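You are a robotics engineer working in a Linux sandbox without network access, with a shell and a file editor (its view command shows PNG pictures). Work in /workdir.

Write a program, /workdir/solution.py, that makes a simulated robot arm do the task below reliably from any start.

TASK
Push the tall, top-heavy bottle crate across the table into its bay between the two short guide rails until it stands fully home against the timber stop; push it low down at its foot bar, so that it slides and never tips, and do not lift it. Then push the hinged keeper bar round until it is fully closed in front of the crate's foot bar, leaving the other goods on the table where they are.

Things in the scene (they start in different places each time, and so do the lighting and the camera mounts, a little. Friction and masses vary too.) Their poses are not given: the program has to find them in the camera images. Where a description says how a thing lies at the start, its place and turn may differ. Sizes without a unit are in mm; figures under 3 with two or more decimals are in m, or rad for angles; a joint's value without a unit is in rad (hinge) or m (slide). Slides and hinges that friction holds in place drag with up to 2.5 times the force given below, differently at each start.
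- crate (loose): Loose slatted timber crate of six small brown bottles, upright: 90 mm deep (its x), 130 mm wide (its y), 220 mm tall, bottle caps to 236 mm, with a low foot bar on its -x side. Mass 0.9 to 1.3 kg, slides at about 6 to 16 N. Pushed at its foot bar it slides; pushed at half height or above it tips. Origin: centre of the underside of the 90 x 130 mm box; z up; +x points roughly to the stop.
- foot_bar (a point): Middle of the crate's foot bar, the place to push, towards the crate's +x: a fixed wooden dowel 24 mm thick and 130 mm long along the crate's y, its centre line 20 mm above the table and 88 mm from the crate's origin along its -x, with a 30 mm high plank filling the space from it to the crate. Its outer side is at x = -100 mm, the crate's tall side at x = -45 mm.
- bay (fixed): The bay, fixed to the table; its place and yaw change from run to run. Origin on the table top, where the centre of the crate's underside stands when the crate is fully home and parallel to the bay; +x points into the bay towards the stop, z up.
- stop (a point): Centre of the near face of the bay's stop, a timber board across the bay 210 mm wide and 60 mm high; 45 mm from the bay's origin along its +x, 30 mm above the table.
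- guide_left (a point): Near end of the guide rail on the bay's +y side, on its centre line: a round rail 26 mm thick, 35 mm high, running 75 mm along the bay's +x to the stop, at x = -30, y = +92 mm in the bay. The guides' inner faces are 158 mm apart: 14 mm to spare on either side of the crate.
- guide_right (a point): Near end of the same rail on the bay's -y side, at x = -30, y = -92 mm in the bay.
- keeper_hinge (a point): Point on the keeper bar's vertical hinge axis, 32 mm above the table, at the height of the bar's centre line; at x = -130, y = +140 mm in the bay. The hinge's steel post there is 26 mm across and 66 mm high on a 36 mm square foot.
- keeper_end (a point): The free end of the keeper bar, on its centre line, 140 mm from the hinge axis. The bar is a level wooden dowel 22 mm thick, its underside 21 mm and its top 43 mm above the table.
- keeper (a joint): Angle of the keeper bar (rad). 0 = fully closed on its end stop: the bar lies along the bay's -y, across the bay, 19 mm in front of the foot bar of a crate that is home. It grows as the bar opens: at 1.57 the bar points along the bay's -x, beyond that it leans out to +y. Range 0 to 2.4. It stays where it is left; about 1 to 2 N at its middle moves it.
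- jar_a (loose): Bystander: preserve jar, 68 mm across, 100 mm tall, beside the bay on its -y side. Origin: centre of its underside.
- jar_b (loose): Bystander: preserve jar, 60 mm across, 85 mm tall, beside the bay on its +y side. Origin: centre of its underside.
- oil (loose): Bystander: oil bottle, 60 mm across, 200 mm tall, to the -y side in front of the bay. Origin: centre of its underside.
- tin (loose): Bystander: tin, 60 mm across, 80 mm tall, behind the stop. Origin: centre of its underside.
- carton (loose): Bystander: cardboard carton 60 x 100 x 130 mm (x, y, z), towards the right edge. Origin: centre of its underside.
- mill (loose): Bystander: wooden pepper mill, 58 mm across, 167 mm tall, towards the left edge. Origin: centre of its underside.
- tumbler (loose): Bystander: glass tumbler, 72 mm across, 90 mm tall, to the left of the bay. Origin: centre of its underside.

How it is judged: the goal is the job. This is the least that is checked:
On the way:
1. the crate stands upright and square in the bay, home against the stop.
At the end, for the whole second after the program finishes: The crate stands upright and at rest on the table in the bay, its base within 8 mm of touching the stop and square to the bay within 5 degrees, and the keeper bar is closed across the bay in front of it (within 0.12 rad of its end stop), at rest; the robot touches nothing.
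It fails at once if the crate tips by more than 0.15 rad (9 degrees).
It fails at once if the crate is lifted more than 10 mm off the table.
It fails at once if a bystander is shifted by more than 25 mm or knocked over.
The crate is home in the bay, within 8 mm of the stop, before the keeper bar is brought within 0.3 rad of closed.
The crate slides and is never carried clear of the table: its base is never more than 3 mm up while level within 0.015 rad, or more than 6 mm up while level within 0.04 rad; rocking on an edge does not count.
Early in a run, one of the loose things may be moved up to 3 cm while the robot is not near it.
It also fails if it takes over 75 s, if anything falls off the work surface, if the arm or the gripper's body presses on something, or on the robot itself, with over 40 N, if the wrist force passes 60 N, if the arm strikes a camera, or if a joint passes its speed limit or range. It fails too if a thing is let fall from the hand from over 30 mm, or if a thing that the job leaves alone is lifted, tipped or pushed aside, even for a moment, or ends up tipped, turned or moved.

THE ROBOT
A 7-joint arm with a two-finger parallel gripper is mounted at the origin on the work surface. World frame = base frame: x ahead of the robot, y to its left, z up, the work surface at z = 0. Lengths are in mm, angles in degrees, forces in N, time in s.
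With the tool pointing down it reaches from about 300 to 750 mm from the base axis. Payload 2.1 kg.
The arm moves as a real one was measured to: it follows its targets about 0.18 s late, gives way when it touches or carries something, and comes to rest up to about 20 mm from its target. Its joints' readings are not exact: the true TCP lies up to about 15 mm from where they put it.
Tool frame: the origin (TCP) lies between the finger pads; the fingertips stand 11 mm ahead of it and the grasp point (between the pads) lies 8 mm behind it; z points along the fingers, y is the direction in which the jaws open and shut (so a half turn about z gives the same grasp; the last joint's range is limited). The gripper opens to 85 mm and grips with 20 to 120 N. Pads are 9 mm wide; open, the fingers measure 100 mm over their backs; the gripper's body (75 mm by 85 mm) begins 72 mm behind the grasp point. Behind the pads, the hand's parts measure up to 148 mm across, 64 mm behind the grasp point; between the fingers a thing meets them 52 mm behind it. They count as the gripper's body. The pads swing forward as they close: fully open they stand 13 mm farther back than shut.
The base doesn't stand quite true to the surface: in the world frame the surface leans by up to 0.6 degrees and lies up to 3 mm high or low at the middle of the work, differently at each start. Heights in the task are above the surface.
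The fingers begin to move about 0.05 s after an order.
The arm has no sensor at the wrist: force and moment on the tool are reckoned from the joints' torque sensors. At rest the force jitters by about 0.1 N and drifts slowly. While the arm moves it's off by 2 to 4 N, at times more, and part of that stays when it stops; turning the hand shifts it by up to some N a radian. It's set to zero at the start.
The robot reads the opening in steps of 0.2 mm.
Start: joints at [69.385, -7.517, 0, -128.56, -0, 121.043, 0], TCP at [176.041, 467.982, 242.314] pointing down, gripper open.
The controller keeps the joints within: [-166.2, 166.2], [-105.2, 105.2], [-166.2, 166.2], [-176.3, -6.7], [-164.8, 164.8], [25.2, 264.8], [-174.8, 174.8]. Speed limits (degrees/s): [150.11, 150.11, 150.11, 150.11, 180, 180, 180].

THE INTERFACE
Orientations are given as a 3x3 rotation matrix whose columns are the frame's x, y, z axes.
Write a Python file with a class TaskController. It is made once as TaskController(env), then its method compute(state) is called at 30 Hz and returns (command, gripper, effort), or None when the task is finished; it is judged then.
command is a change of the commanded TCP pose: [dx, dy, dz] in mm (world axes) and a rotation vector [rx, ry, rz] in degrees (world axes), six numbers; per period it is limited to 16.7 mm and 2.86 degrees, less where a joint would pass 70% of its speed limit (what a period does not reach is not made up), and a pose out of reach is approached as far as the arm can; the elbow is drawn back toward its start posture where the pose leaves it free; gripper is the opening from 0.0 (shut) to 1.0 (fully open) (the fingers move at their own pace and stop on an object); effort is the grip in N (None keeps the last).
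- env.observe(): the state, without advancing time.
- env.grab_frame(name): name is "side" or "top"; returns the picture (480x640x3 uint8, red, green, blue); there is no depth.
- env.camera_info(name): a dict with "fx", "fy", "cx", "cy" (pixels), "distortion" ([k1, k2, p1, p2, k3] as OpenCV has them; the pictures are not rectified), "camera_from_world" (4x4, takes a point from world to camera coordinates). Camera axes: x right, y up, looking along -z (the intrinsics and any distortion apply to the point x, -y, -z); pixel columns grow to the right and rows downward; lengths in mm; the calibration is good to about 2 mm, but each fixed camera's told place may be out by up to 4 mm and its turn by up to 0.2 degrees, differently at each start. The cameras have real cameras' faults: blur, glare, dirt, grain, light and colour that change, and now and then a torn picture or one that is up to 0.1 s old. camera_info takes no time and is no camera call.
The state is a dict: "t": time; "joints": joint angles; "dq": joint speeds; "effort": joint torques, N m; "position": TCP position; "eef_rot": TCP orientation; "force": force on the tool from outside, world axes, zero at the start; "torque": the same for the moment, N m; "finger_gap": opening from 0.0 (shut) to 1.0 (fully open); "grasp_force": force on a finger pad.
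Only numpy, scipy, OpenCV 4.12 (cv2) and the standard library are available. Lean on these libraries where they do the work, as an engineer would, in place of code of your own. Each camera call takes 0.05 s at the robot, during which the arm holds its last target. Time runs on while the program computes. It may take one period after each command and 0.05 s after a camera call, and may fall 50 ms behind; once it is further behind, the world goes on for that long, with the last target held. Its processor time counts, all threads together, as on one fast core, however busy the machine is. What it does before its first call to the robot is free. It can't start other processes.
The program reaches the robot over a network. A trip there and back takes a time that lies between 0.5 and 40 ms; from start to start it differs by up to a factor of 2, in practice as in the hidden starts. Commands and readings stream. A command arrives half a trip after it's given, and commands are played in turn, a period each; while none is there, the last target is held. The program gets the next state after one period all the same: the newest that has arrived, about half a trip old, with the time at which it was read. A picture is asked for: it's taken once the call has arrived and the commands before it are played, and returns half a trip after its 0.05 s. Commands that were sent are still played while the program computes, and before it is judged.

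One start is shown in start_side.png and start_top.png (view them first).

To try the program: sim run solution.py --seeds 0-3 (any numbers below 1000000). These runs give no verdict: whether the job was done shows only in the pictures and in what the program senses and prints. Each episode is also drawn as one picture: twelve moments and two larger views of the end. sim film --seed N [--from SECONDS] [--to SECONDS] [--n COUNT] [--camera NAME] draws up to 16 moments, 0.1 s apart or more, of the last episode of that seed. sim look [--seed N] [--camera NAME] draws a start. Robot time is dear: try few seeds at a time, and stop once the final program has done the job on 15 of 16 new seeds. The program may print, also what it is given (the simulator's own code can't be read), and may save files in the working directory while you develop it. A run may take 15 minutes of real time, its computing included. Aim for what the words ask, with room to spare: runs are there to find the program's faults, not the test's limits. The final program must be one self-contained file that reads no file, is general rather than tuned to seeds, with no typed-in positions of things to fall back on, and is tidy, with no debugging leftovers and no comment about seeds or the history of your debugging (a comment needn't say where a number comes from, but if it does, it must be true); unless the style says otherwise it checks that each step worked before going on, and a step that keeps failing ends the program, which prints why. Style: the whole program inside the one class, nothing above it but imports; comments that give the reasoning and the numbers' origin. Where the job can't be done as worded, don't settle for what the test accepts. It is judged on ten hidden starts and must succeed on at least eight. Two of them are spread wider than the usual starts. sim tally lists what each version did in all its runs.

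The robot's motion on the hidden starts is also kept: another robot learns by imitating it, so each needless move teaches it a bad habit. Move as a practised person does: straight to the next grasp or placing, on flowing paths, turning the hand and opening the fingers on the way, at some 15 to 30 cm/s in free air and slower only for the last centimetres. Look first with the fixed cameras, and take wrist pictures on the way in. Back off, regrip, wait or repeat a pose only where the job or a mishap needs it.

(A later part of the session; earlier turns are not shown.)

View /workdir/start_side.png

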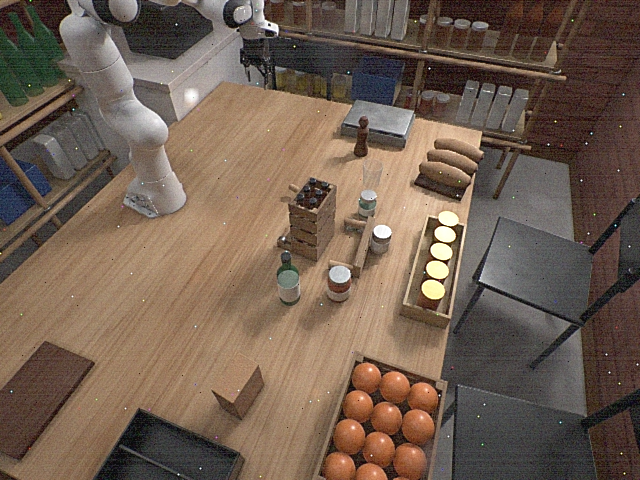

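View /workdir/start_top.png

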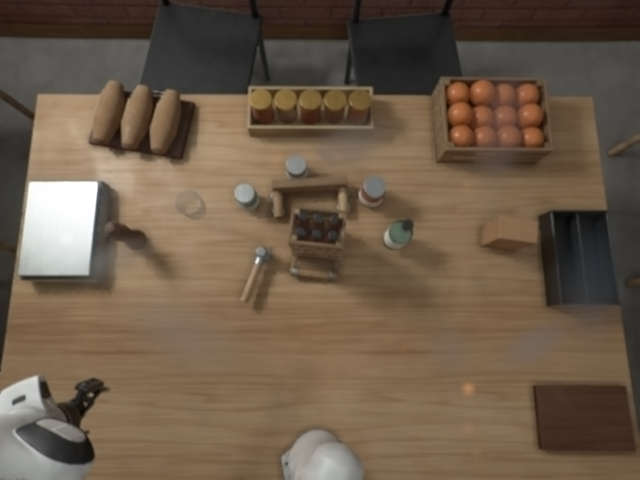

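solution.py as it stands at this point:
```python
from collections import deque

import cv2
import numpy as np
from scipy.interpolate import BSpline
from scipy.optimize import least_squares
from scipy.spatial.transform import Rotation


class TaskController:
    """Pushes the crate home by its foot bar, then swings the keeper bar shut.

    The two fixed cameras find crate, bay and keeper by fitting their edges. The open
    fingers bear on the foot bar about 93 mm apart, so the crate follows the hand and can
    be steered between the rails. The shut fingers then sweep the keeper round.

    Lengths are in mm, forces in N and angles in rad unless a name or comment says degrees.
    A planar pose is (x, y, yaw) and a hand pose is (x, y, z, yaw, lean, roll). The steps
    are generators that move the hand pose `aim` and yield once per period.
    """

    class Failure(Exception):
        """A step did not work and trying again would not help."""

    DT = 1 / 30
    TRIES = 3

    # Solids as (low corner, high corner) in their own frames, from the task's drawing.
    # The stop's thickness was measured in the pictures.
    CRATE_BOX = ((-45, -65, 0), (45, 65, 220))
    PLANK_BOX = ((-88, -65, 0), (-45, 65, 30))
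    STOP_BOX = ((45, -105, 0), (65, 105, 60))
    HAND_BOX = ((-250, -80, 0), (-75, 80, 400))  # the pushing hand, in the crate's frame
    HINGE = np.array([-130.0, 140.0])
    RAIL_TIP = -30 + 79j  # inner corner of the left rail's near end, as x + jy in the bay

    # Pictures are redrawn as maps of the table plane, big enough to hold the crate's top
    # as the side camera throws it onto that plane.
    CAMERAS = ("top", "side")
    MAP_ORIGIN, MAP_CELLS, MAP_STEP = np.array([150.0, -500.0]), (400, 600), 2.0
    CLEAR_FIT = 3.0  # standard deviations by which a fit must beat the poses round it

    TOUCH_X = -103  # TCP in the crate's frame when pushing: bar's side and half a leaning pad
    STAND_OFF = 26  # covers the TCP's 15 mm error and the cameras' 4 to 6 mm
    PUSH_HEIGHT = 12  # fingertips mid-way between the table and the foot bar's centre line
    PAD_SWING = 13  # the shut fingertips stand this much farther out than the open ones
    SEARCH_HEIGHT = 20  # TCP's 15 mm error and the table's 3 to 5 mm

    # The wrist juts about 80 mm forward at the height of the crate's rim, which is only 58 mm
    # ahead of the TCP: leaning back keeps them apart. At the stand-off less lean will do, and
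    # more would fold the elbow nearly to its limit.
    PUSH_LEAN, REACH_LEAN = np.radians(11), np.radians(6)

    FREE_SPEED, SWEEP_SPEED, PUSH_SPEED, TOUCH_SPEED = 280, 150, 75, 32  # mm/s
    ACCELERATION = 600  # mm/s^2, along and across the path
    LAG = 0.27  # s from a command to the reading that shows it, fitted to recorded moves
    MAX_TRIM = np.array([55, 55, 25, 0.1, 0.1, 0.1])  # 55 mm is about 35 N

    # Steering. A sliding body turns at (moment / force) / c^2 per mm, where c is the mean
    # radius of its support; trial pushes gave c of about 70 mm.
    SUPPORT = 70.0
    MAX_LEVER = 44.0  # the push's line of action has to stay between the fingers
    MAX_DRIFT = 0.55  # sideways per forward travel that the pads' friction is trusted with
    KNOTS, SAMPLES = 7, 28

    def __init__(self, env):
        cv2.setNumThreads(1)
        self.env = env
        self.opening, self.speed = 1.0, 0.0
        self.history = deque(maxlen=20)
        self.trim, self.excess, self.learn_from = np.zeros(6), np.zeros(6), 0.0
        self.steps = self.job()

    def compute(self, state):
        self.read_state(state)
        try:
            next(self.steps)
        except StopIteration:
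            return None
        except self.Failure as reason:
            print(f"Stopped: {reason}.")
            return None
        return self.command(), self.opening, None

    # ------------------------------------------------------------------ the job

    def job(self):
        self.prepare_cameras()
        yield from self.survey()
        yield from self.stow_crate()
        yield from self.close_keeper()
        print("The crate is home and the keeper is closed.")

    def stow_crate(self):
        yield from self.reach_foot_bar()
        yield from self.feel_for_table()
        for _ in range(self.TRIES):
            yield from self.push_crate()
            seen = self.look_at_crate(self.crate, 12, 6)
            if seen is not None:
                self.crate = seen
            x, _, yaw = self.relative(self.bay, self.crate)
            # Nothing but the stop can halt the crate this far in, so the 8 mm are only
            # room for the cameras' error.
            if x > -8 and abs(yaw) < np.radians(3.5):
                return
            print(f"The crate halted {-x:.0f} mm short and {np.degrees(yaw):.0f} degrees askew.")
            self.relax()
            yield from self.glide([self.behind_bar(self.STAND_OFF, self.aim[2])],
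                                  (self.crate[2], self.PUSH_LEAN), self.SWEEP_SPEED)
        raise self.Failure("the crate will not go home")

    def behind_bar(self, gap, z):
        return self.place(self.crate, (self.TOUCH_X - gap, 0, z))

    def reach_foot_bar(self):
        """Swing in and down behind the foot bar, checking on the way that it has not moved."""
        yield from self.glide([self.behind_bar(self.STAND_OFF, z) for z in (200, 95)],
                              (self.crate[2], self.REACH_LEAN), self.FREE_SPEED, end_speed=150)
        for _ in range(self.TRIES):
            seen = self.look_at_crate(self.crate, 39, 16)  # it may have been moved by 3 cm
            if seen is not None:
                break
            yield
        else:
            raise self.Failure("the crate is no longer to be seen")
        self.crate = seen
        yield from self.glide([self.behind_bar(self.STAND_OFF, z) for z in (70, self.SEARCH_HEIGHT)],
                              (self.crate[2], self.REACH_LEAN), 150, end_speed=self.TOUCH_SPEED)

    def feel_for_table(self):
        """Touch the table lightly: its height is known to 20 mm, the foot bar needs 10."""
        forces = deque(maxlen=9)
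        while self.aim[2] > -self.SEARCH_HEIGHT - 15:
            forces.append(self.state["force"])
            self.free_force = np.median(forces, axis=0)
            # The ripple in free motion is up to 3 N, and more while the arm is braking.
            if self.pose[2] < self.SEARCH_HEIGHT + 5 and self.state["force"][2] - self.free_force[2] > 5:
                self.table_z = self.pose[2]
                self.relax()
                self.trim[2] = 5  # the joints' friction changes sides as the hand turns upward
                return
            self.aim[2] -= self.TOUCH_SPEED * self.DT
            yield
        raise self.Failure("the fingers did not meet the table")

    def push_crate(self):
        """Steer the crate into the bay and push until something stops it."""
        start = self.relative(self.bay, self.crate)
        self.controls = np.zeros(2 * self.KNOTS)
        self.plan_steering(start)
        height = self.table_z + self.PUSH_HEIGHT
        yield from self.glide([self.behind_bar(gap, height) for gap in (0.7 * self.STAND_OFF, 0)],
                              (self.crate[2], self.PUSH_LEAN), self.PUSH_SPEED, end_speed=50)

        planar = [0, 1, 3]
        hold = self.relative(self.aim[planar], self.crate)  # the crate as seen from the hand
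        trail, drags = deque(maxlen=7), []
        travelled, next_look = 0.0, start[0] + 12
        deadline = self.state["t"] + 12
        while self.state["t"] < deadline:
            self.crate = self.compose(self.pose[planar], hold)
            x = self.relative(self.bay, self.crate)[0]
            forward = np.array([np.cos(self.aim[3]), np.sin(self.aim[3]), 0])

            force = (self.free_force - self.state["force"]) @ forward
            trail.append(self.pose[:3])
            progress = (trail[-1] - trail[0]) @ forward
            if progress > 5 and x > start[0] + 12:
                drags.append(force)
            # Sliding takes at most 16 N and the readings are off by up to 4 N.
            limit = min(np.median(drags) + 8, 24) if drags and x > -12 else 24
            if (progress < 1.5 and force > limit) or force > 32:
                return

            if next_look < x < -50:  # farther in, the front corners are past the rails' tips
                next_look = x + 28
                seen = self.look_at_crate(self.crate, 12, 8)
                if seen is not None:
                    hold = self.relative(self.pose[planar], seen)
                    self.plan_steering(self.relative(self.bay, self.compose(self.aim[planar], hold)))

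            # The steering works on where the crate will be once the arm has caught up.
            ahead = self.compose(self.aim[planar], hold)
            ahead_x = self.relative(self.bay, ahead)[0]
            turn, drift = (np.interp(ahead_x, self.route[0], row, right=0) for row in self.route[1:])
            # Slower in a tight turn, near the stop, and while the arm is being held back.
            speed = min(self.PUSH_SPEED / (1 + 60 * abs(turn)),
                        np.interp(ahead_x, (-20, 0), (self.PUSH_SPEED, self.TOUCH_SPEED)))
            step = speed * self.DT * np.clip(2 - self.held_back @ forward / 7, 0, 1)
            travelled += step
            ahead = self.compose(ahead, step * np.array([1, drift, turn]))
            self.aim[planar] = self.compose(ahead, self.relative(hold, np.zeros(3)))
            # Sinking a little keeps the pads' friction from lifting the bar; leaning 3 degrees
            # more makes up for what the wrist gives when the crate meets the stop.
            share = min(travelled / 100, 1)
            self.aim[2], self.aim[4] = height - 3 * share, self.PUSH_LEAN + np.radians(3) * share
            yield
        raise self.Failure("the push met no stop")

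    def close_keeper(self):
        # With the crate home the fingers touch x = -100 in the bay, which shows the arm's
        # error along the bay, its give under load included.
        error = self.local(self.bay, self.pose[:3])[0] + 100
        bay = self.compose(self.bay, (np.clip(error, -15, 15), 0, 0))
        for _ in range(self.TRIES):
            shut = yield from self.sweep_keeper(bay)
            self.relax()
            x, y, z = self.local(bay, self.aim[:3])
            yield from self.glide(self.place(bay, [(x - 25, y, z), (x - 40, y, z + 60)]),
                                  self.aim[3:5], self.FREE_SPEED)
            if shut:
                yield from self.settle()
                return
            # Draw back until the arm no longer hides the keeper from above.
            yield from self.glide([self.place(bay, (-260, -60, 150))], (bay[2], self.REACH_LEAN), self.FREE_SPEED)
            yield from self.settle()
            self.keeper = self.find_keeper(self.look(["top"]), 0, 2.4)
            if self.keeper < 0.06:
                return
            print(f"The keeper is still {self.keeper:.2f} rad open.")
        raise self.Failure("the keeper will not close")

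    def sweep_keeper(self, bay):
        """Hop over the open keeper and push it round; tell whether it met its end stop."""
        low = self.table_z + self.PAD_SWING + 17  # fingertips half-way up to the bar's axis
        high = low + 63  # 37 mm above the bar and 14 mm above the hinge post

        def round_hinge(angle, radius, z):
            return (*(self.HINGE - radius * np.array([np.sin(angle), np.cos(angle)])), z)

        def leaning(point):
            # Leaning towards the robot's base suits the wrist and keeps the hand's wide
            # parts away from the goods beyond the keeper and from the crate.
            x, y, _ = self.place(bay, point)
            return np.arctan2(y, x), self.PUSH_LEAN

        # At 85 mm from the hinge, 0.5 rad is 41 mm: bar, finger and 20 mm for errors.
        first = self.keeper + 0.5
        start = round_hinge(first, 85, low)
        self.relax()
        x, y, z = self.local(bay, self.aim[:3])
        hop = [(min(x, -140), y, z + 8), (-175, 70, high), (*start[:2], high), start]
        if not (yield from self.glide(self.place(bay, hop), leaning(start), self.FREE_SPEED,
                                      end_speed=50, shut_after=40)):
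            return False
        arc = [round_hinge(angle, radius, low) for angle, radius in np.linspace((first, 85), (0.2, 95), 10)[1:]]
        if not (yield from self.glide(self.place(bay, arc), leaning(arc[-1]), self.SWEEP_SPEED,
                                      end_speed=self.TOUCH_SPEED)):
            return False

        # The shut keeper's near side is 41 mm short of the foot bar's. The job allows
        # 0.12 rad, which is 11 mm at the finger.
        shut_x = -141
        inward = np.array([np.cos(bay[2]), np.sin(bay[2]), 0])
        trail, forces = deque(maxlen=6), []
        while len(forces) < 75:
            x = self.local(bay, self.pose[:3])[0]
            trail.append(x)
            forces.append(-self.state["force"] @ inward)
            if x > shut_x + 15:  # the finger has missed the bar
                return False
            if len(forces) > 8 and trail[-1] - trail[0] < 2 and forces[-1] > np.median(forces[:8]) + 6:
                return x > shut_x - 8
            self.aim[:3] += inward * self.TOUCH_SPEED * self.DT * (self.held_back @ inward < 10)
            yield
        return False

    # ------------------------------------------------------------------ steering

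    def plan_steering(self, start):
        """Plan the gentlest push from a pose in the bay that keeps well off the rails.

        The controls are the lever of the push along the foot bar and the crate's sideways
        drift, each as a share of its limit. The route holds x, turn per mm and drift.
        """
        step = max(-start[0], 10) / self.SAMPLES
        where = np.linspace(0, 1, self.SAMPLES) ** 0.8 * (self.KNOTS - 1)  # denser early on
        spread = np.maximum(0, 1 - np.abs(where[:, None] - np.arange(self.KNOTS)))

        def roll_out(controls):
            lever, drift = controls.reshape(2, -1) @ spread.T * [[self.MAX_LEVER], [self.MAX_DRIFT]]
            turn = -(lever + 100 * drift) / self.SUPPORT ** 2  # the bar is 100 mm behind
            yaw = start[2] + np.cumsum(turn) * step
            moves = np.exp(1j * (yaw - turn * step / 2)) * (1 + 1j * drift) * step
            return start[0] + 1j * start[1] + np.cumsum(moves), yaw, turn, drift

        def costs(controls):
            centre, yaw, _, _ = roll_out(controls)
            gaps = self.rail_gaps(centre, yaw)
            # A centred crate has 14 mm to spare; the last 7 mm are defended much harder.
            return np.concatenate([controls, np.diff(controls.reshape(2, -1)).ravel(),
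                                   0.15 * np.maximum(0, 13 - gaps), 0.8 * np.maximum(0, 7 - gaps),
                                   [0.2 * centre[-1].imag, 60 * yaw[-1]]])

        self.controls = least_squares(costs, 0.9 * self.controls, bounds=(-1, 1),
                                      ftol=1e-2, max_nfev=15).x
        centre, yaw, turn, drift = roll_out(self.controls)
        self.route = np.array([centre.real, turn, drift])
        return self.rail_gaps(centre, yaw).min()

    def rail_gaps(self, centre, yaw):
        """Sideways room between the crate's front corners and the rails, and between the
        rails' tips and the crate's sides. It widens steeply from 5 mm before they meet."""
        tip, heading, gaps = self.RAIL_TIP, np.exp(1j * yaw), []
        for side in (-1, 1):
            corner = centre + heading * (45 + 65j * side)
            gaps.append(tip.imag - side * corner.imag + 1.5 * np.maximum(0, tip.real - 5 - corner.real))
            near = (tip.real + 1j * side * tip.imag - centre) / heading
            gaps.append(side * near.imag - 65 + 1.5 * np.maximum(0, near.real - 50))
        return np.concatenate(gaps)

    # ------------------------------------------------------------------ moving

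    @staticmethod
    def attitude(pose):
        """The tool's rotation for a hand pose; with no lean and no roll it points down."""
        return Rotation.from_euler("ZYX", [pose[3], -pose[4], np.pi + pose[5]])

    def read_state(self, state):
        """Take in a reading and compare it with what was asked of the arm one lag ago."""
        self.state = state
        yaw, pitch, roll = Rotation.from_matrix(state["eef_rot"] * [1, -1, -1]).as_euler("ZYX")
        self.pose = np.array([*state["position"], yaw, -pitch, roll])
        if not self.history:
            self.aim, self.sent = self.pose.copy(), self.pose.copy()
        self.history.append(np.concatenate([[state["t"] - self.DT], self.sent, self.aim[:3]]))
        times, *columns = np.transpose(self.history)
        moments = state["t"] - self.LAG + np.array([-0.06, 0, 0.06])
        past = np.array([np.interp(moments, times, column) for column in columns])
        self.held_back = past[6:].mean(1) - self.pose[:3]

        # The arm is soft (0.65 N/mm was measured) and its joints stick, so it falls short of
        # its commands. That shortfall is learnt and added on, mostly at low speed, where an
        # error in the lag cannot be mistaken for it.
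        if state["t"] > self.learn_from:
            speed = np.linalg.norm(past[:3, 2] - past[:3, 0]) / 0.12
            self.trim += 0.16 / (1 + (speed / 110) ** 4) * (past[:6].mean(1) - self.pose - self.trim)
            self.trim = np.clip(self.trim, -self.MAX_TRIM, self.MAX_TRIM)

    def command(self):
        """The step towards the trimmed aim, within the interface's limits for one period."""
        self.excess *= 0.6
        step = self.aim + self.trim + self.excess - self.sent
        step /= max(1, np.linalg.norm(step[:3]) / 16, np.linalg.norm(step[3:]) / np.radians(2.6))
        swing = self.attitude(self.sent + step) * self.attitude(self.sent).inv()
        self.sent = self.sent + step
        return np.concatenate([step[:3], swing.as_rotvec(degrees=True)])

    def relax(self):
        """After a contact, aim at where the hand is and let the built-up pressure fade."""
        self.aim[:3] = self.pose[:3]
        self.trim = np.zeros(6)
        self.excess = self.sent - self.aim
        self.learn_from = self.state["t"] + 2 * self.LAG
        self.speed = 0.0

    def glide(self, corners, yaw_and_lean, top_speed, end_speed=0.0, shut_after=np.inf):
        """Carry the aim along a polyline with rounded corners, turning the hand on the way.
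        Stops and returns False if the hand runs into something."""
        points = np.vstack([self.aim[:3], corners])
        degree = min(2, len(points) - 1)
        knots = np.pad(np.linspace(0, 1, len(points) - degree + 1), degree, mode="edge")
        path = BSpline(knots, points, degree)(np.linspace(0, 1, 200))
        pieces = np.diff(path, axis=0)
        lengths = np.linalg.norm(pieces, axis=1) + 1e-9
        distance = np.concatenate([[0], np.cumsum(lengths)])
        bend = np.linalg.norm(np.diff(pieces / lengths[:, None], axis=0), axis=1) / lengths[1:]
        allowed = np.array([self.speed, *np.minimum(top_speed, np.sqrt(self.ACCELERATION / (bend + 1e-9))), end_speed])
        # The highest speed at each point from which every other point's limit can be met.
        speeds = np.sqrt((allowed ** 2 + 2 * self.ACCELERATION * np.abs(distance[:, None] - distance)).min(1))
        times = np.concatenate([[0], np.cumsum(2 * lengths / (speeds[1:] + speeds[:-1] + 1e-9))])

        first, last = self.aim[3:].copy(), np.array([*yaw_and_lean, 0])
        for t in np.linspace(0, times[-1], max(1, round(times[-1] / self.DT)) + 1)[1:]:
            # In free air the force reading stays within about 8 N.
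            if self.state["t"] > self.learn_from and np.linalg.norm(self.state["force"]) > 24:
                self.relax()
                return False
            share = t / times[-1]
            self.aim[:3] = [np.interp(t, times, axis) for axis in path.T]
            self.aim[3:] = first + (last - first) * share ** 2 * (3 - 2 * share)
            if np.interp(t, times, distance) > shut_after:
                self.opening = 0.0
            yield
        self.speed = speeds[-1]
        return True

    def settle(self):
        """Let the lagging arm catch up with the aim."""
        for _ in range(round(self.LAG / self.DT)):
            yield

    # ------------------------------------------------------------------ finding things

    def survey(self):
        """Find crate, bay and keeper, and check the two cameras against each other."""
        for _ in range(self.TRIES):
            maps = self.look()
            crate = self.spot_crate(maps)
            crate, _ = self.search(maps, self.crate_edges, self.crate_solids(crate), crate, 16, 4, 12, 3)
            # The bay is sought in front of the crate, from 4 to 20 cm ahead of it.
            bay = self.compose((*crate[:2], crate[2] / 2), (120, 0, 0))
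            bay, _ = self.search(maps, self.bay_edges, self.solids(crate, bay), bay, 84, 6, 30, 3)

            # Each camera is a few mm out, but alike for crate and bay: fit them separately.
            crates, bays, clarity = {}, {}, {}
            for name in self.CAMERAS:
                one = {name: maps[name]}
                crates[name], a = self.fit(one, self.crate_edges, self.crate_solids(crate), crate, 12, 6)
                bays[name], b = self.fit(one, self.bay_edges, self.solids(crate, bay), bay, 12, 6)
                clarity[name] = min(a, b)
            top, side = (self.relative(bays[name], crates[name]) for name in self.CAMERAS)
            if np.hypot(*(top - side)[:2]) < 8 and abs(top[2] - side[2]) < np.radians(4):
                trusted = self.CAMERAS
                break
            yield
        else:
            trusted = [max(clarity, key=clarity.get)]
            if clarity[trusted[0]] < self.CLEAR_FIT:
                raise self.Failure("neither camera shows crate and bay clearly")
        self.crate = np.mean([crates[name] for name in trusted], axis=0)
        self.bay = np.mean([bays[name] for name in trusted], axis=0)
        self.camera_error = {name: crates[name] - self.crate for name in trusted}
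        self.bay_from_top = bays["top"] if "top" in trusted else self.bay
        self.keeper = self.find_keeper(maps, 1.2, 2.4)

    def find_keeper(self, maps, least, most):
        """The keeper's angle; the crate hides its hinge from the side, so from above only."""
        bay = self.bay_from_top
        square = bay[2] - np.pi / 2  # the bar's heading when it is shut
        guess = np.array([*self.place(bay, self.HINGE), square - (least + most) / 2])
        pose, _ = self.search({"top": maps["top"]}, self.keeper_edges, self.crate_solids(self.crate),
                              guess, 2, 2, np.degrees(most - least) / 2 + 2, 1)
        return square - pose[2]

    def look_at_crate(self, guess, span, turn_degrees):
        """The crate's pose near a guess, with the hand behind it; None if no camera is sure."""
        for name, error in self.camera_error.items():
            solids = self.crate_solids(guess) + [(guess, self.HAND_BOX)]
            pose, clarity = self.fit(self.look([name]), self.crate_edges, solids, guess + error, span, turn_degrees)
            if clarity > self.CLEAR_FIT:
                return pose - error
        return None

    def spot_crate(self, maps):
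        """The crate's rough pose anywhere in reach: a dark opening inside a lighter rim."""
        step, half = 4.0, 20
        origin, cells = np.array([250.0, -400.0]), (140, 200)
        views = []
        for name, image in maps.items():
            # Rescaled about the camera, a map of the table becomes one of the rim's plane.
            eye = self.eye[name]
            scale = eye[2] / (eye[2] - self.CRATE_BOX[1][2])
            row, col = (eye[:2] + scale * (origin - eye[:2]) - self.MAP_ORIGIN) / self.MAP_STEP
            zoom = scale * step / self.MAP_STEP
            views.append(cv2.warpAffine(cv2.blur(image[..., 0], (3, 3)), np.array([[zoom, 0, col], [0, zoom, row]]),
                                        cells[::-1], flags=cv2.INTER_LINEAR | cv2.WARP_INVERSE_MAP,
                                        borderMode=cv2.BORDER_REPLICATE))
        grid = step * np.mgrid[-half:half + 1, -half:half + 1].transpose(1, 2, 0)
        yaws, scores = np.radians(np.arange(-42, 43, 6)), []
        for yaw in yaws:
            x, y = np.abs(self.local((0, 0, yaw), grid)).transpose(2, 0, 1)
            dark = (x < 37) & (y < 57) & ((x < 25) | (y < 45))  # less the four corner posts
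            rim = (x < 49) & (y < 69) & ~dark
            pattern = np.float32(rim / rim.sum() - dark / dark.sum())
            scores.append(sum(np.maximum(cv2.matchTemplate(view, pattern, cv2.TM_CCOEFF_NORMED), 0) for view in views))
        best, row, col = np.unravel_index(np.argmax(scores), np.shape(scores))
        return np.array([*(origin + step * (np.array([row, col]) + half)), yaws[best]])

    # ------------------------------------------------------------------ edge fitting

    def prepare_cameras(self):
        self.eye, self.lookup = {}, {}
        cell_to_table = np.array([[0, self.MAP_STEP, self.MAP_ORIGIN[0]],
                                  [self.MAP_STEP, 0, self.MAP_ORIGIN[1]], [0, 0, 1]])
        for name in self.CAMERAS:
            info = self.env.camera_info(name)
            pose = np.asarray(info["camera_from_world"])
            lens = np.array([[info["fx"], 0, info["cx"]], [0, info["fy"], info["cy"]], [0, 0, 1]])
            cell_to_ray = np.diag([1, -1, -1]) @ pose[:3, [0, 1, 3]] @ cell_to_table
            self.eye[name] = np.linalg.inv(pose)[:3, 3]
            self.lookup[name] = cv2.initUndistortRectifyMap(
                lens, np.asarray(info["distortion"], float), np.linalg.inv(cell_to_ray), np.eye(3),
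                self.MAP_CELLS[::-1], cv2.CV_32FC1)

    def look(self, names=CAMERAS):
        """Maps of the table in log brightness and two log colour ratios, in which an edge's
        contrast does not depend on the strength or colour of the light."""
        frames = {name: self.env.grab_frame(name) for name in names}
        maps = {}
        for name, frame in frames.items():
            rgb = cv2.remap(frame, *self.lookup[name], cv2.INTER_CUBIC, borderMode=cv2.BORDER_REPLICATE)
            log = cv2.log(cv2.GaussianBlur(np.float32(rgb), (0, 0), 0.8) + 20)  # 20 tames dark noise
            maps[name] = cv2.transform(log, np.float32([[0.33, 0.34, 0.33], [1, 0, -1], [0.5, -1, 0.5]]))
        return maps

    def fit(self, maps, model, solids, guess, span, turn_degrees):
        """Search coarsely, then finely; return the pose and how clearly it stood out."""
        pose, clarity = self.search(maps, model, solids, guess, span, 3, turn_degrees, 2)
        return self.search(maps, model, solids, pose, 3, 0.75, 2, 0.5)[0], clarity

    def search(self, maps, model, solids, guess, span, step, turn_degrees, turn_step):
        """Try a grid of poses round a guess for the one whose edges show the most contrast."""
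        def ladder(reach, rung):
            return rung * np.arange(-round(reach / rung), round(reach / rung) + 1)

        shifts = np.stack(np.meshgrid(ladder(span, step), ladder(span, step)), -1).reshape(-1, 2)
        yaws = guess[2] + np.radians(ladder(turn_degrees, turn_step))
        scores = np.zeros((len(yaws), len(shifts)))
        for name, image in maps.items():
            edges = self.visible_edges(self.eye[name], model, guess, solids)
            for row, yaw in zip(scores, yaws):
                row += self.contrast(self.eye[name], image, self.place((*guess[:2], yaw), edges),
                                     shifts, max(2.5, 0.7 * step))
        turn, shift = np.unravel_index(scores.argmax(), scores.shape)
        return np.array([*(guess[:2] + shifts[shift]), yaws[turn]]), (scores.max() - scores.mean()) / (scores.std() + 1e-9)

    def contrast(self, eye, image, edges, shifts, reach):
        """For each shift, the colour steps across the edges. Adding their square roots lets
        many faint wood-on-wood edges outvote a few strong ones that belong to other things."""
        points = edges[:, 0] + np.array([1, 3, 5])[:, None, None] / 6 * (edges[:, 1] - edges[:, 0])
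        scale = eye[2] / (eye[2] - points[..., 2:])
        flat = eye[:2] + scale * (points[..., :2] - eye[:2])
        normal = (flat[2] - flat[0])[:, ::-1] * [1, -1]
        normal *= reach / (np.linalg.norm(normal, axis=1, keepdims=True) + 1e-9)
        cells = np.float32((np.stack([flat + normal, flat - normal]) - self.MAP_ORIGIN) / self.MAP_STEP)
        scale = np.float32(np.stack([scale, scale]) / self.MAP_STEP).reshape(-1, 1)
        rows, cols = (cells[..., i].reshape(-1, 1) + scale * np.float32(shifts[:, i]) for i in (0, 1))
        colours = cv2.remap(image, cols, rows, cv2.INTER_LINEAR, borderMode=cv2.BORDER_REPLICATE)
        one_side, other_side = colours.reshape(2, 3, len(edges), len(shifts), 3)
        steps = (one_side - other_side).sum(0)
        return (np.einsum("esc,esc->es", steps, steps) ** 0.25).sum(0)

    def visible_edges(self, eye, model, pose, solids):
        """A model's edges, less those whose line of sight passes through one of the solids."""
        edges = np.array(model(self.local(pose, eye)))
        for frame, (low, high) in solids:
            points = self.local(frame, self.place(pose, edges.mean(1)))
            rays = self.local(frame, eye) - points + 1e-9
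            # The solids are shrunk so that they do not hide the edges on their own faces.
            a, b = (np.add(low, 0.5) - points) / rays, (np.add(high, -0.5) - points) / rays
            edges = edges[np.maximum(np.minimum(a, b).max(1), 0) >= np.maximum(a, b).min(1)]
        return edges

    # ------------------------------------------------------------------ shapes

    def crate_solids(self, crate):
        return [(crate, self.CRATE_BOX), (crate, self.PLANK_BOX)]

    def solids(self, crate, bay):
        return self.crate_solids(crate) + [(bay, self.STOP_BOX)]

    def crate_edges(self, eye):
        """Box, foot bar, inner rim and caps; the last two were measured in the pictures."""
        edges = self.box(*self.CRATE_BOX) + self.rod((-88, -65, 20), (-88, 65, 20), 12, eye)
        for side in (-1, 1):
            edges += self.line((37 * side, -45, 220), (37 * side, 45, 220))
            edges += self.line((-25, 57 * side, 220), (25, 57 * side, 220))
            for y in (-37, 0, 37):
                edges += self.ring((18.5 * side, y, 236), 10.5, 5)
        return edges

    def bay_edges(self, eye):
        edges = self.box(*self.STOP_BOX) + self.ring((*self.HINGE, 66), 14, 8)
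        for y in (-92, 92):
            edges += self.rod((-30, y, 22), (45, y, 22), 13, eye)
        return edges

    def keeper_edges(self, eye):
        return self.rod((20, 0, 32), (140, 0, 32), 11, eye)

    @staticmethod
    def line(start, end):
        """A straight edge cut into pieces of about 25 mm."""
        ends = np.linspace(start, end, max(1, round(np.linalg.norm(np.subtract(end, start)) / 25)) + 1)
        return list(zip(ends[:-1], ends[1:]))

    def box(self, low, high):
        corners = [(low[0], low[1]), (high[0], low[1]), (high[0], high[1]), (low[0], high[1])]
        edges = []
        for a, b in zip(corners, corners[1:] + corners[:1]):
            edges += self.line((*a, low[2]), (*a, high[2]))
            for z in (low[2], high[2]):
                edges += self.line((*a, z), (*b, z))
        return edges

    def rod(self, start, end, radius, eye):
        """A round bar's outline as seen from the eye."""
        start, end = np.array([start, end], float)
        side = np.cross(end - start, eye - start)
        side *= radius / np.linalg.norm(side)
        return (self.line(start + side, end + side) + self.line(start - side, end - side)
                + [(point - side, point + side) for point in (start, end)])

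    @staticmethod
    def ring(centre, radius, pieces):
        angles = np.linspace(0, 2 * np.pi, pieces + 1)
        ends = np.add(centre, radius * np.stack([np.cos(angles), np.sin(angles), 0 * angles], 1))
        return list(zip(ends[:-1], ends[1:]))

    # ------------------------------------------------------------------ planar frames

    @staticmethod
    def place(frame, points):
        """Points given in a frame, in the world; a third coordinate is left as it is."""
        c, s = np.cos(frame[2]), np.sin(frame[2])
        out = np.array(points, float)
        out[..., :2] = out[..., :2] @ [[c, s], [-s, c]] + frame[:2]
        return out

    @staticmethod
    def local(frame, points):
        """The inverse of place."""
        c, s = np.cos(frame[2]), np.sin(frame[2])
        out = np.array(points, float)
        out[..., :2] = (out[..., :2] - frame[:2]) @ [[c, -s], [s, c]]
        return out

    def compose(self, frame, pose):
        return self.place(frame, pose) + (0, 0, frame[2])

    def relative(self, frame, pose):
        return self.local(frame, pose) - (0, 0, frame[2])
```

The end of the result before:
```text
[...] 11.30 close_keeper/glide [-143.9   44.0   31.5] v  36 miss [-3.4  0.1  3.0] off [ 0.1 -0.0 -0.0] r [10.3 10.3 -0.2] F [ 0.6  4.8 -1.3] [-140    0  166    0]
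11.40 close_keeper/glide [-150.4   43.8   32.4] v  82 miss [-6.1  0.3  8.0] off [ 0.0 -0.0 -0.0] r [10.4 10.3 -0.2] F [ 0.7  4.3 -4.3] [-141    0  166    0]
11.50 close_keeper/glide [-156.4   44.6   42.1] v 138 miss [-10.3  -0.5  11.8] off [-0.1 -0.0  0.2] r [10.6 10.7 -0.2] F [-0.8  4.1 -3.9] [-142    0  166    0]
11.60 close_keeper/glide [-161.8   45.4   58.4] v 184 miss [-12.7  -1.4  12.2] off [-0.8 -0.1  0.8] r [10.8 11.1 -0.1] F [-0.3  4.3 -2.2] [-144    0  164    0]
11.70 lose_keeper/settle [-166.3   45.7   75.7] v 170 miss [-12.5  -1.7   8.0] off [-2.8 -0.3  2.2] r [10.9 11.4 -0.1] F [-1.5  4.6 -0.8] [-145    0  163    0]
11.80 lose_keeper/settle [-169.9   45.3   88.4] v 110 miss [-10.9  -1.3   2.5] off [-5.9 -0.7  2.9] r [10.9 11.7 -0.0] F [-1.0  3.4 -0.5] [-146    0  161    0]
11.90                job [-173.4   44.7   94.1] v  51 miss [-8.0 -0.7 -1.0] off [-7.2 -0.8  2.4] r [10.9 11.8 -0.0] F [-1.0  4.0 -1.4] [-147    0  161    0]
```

```bash
cd /workdir; python3 - <<'E'
s=open('solution.py').read()
s=s.replace("[0.2 * centre[-1].imag, 60 * yaw[-1]]])","[0.15 * centre[-1].imag], 20 * yaw[-4:]])")
s=s.replace("self.trim[2] = 5 ","self.trim[2] = 3 ").replace("y, z + 8), (-175","y, z + 12), (-175")
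open('solution.py','w').write(s)
E
rm data/r_*; cat solution.py devtail.py > dev.py; sim run dev.py --seeds 7,1,14,9 || (sim run dev.py --seeds 7; sim run dev.py --seeds 1; sim run dev.py --seeds 14;sim run dev.py --seeds 9)
```

```text
seed 7: ran (14.23 s, 0.25 s of it while the program computed)
  peaks (forces smoothed over 0.04 s; joint_speed as a share of its limit): {'wrist_N': 20.43, 'joint_speed': 0.24}
  printed:
    2.31 guess [-128.8   12.2    7.5] seen ([-128.8, 12.2, 8.0], 'hand', [-139.4, 13.9, 2.7]) clar 4.7 gap 99.0
    5.03 guess [-115.5   17.9   -0.8] seen ([-114.8, 11.9, -3.8], 'hand', [-103.9, 0.5, 3.0]) clar 3.6 gap 10.9
    5.59 guess [-87.    6.3  -7.1] seen ([-92.1, 4.2, -6.1], 'hand', [-99.1, 4.9, 2.0]) clar 3.8 gap 12.6
    6.21 guess [-57.4  -6.3  -0.6] seen ([-62.1, -4.5, -0.6], 'hand', [-94.3, 3.2, 2.0]) clar 4.2 gap 11.3
    7.49 guess [-1.6  2.3 -0.2] seen ([-0.9, 3.1, 0.8], 'hand', [-94.9, 4.1, 1.0]) clar 3.7 gap 12.6
    11.78 keeper from 2.08 True [-145.    42.4   34.8] table 2.9 bay [650.2  83.8  -6.2]
    The crate is home and the keeper is closed.
    /workdir/data/r_650_84.pkl
seed 1: ran (14.38 s, 0.25 s of it while the program computed)
  peaks (forces smoothed over 0.04 s; joint_speed as a share of its limit): {'wrist_N': 22.32, 'joint_speed': 0.29}
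  printed:
    2.77 guess [-125.3   -2.6   -2.8] seen ([-125.5, -3.3, -2.3], 'hand', [-142.8, 22.5, 0.4]) clar 6.0 gap 99.0
    5.43 guess [-112.7   -3.2    0.6] seen ([-114.1, -6.7, -0.4], 'hand', [-101.6, 1.8, 1.0]) clar 3.7 gap 12.5
    5.90 guess [-84.1  -8.1   1.6] seen ([-87.1, -7.5, 1.1], 'hand', [-98.7, 0.3, 1.5]) clar 4.3 gap 10.2
    6.42 guess [-55.2  -3.5   3.2] seen ([-52.7, -2.5, 2.7], 'hand', [-101.2, -1.5, 2.0]) clar 3.9 gap 13.1
    7.83 guess [ 3.9  3.6 -0.1] seen ([0.1, 3.5, 0.9], 'hand', [-97.4, 0.2, 1.0]) clar 3.2 gap 13.1
    11.92 keeper from 2.10 True [-143.1   45.2   34.5] table 2.9 bay [672.3  15.3  10.8]
    The crate is home and the keeper is closed.
    /workdir/data/r_672_15.pkl
seed 14: ran (13.98 s, 0.12 s of it while the program computed)
  peaks (forces smoothed over 0.04 s; joint_speed as a share of its limit): {'wrist_N': 21.11, 'joint_speed': 0.29}
  printed:
    2.91 guess [-115.7    3.4    4.5] seen ([-115.7, 3.4, 5.0], 'hand', [-140.9, 24.8, 0.4]) clar 6.5 gap 99.0
    5.53 guess [-103.6    8.1    3.1] seen ([-105.2, 2.3, 2.1], 'hand', [-101.1, 3.9, 1.0]) clar 4.3 gap 11.9
    6.08 guess [-74.   -3.2   1.4] seen ([-74.0, -3.2, 1.4], 'hand', [-101.1, 3.9, 1.0]) clar 5.4 gap 10.4
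    7.66 guess [ 1.9 -0.4 -0.2] seen ([-1.3, -1.4, -0.2], 'hand', [-97.9, 5.0, 1.0]) clar 3.4 gap 13.1
    11.54 keeper from 2.03 True [-144.2   46.2   34.5] table 1.9 bay [683.1 -30.5   9. ]
    The crate is home and the keeper is closed.
    /workdir/data/r_683_-30.pkl
seed 9: ran (14.24 s, 0.2 s of it while the program computed)
  peaks (forces smoothed over 0.04 s; joint_speed as a share of its limit): {'wrist_N': 19.55, 'joint_speed': 0.29}
  printed:
    2.98 guess [-110.    16.3    9.2] seen ([-110.0, 16.3, 8.8], 'hand', [-141.4, 23.0, 1.3]) clar 5.3 gap 99.0
    5.66 guess [-97.3  28.1  -1.8] seen ([-99.3, 17.0, -4.8], 'hand', [-101.8, 5.8, 3.0]) clar 4.5 gap 3.5
    6.28 guess [-67.8  -2.1  -4.6] seen ([-66.3, -1.5, -2.6], 'hand', [-103.1, 8.7, 1.0]) clar 4.3 gap 10.3
    7.84 guess [4.  0.8 0.2] seen ([0.2, 0.4, -0.3], 'hand', [-99.4, 8.2, 1.5]) clar 3.0 gap 12.6
    11.78 keeper from 1.87 True [-144.3   45.8   34.8] table 2.7 bay [695.7 -44.2   6.2]
    The crate is home and the keeper is closed.
    /workdir/data/r_696_-44.pkl
seed 1 drawn, picture: /workdir/pics/film_25_1.png
seed 7 drawn, picture: /workdir/pics/film_25_7.png
seed 9 drawn, picture: /workdir/pics/film_25_9.png
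seed 14 drawn, picture: /workdir/pics/film_25_14.png
4 run
```

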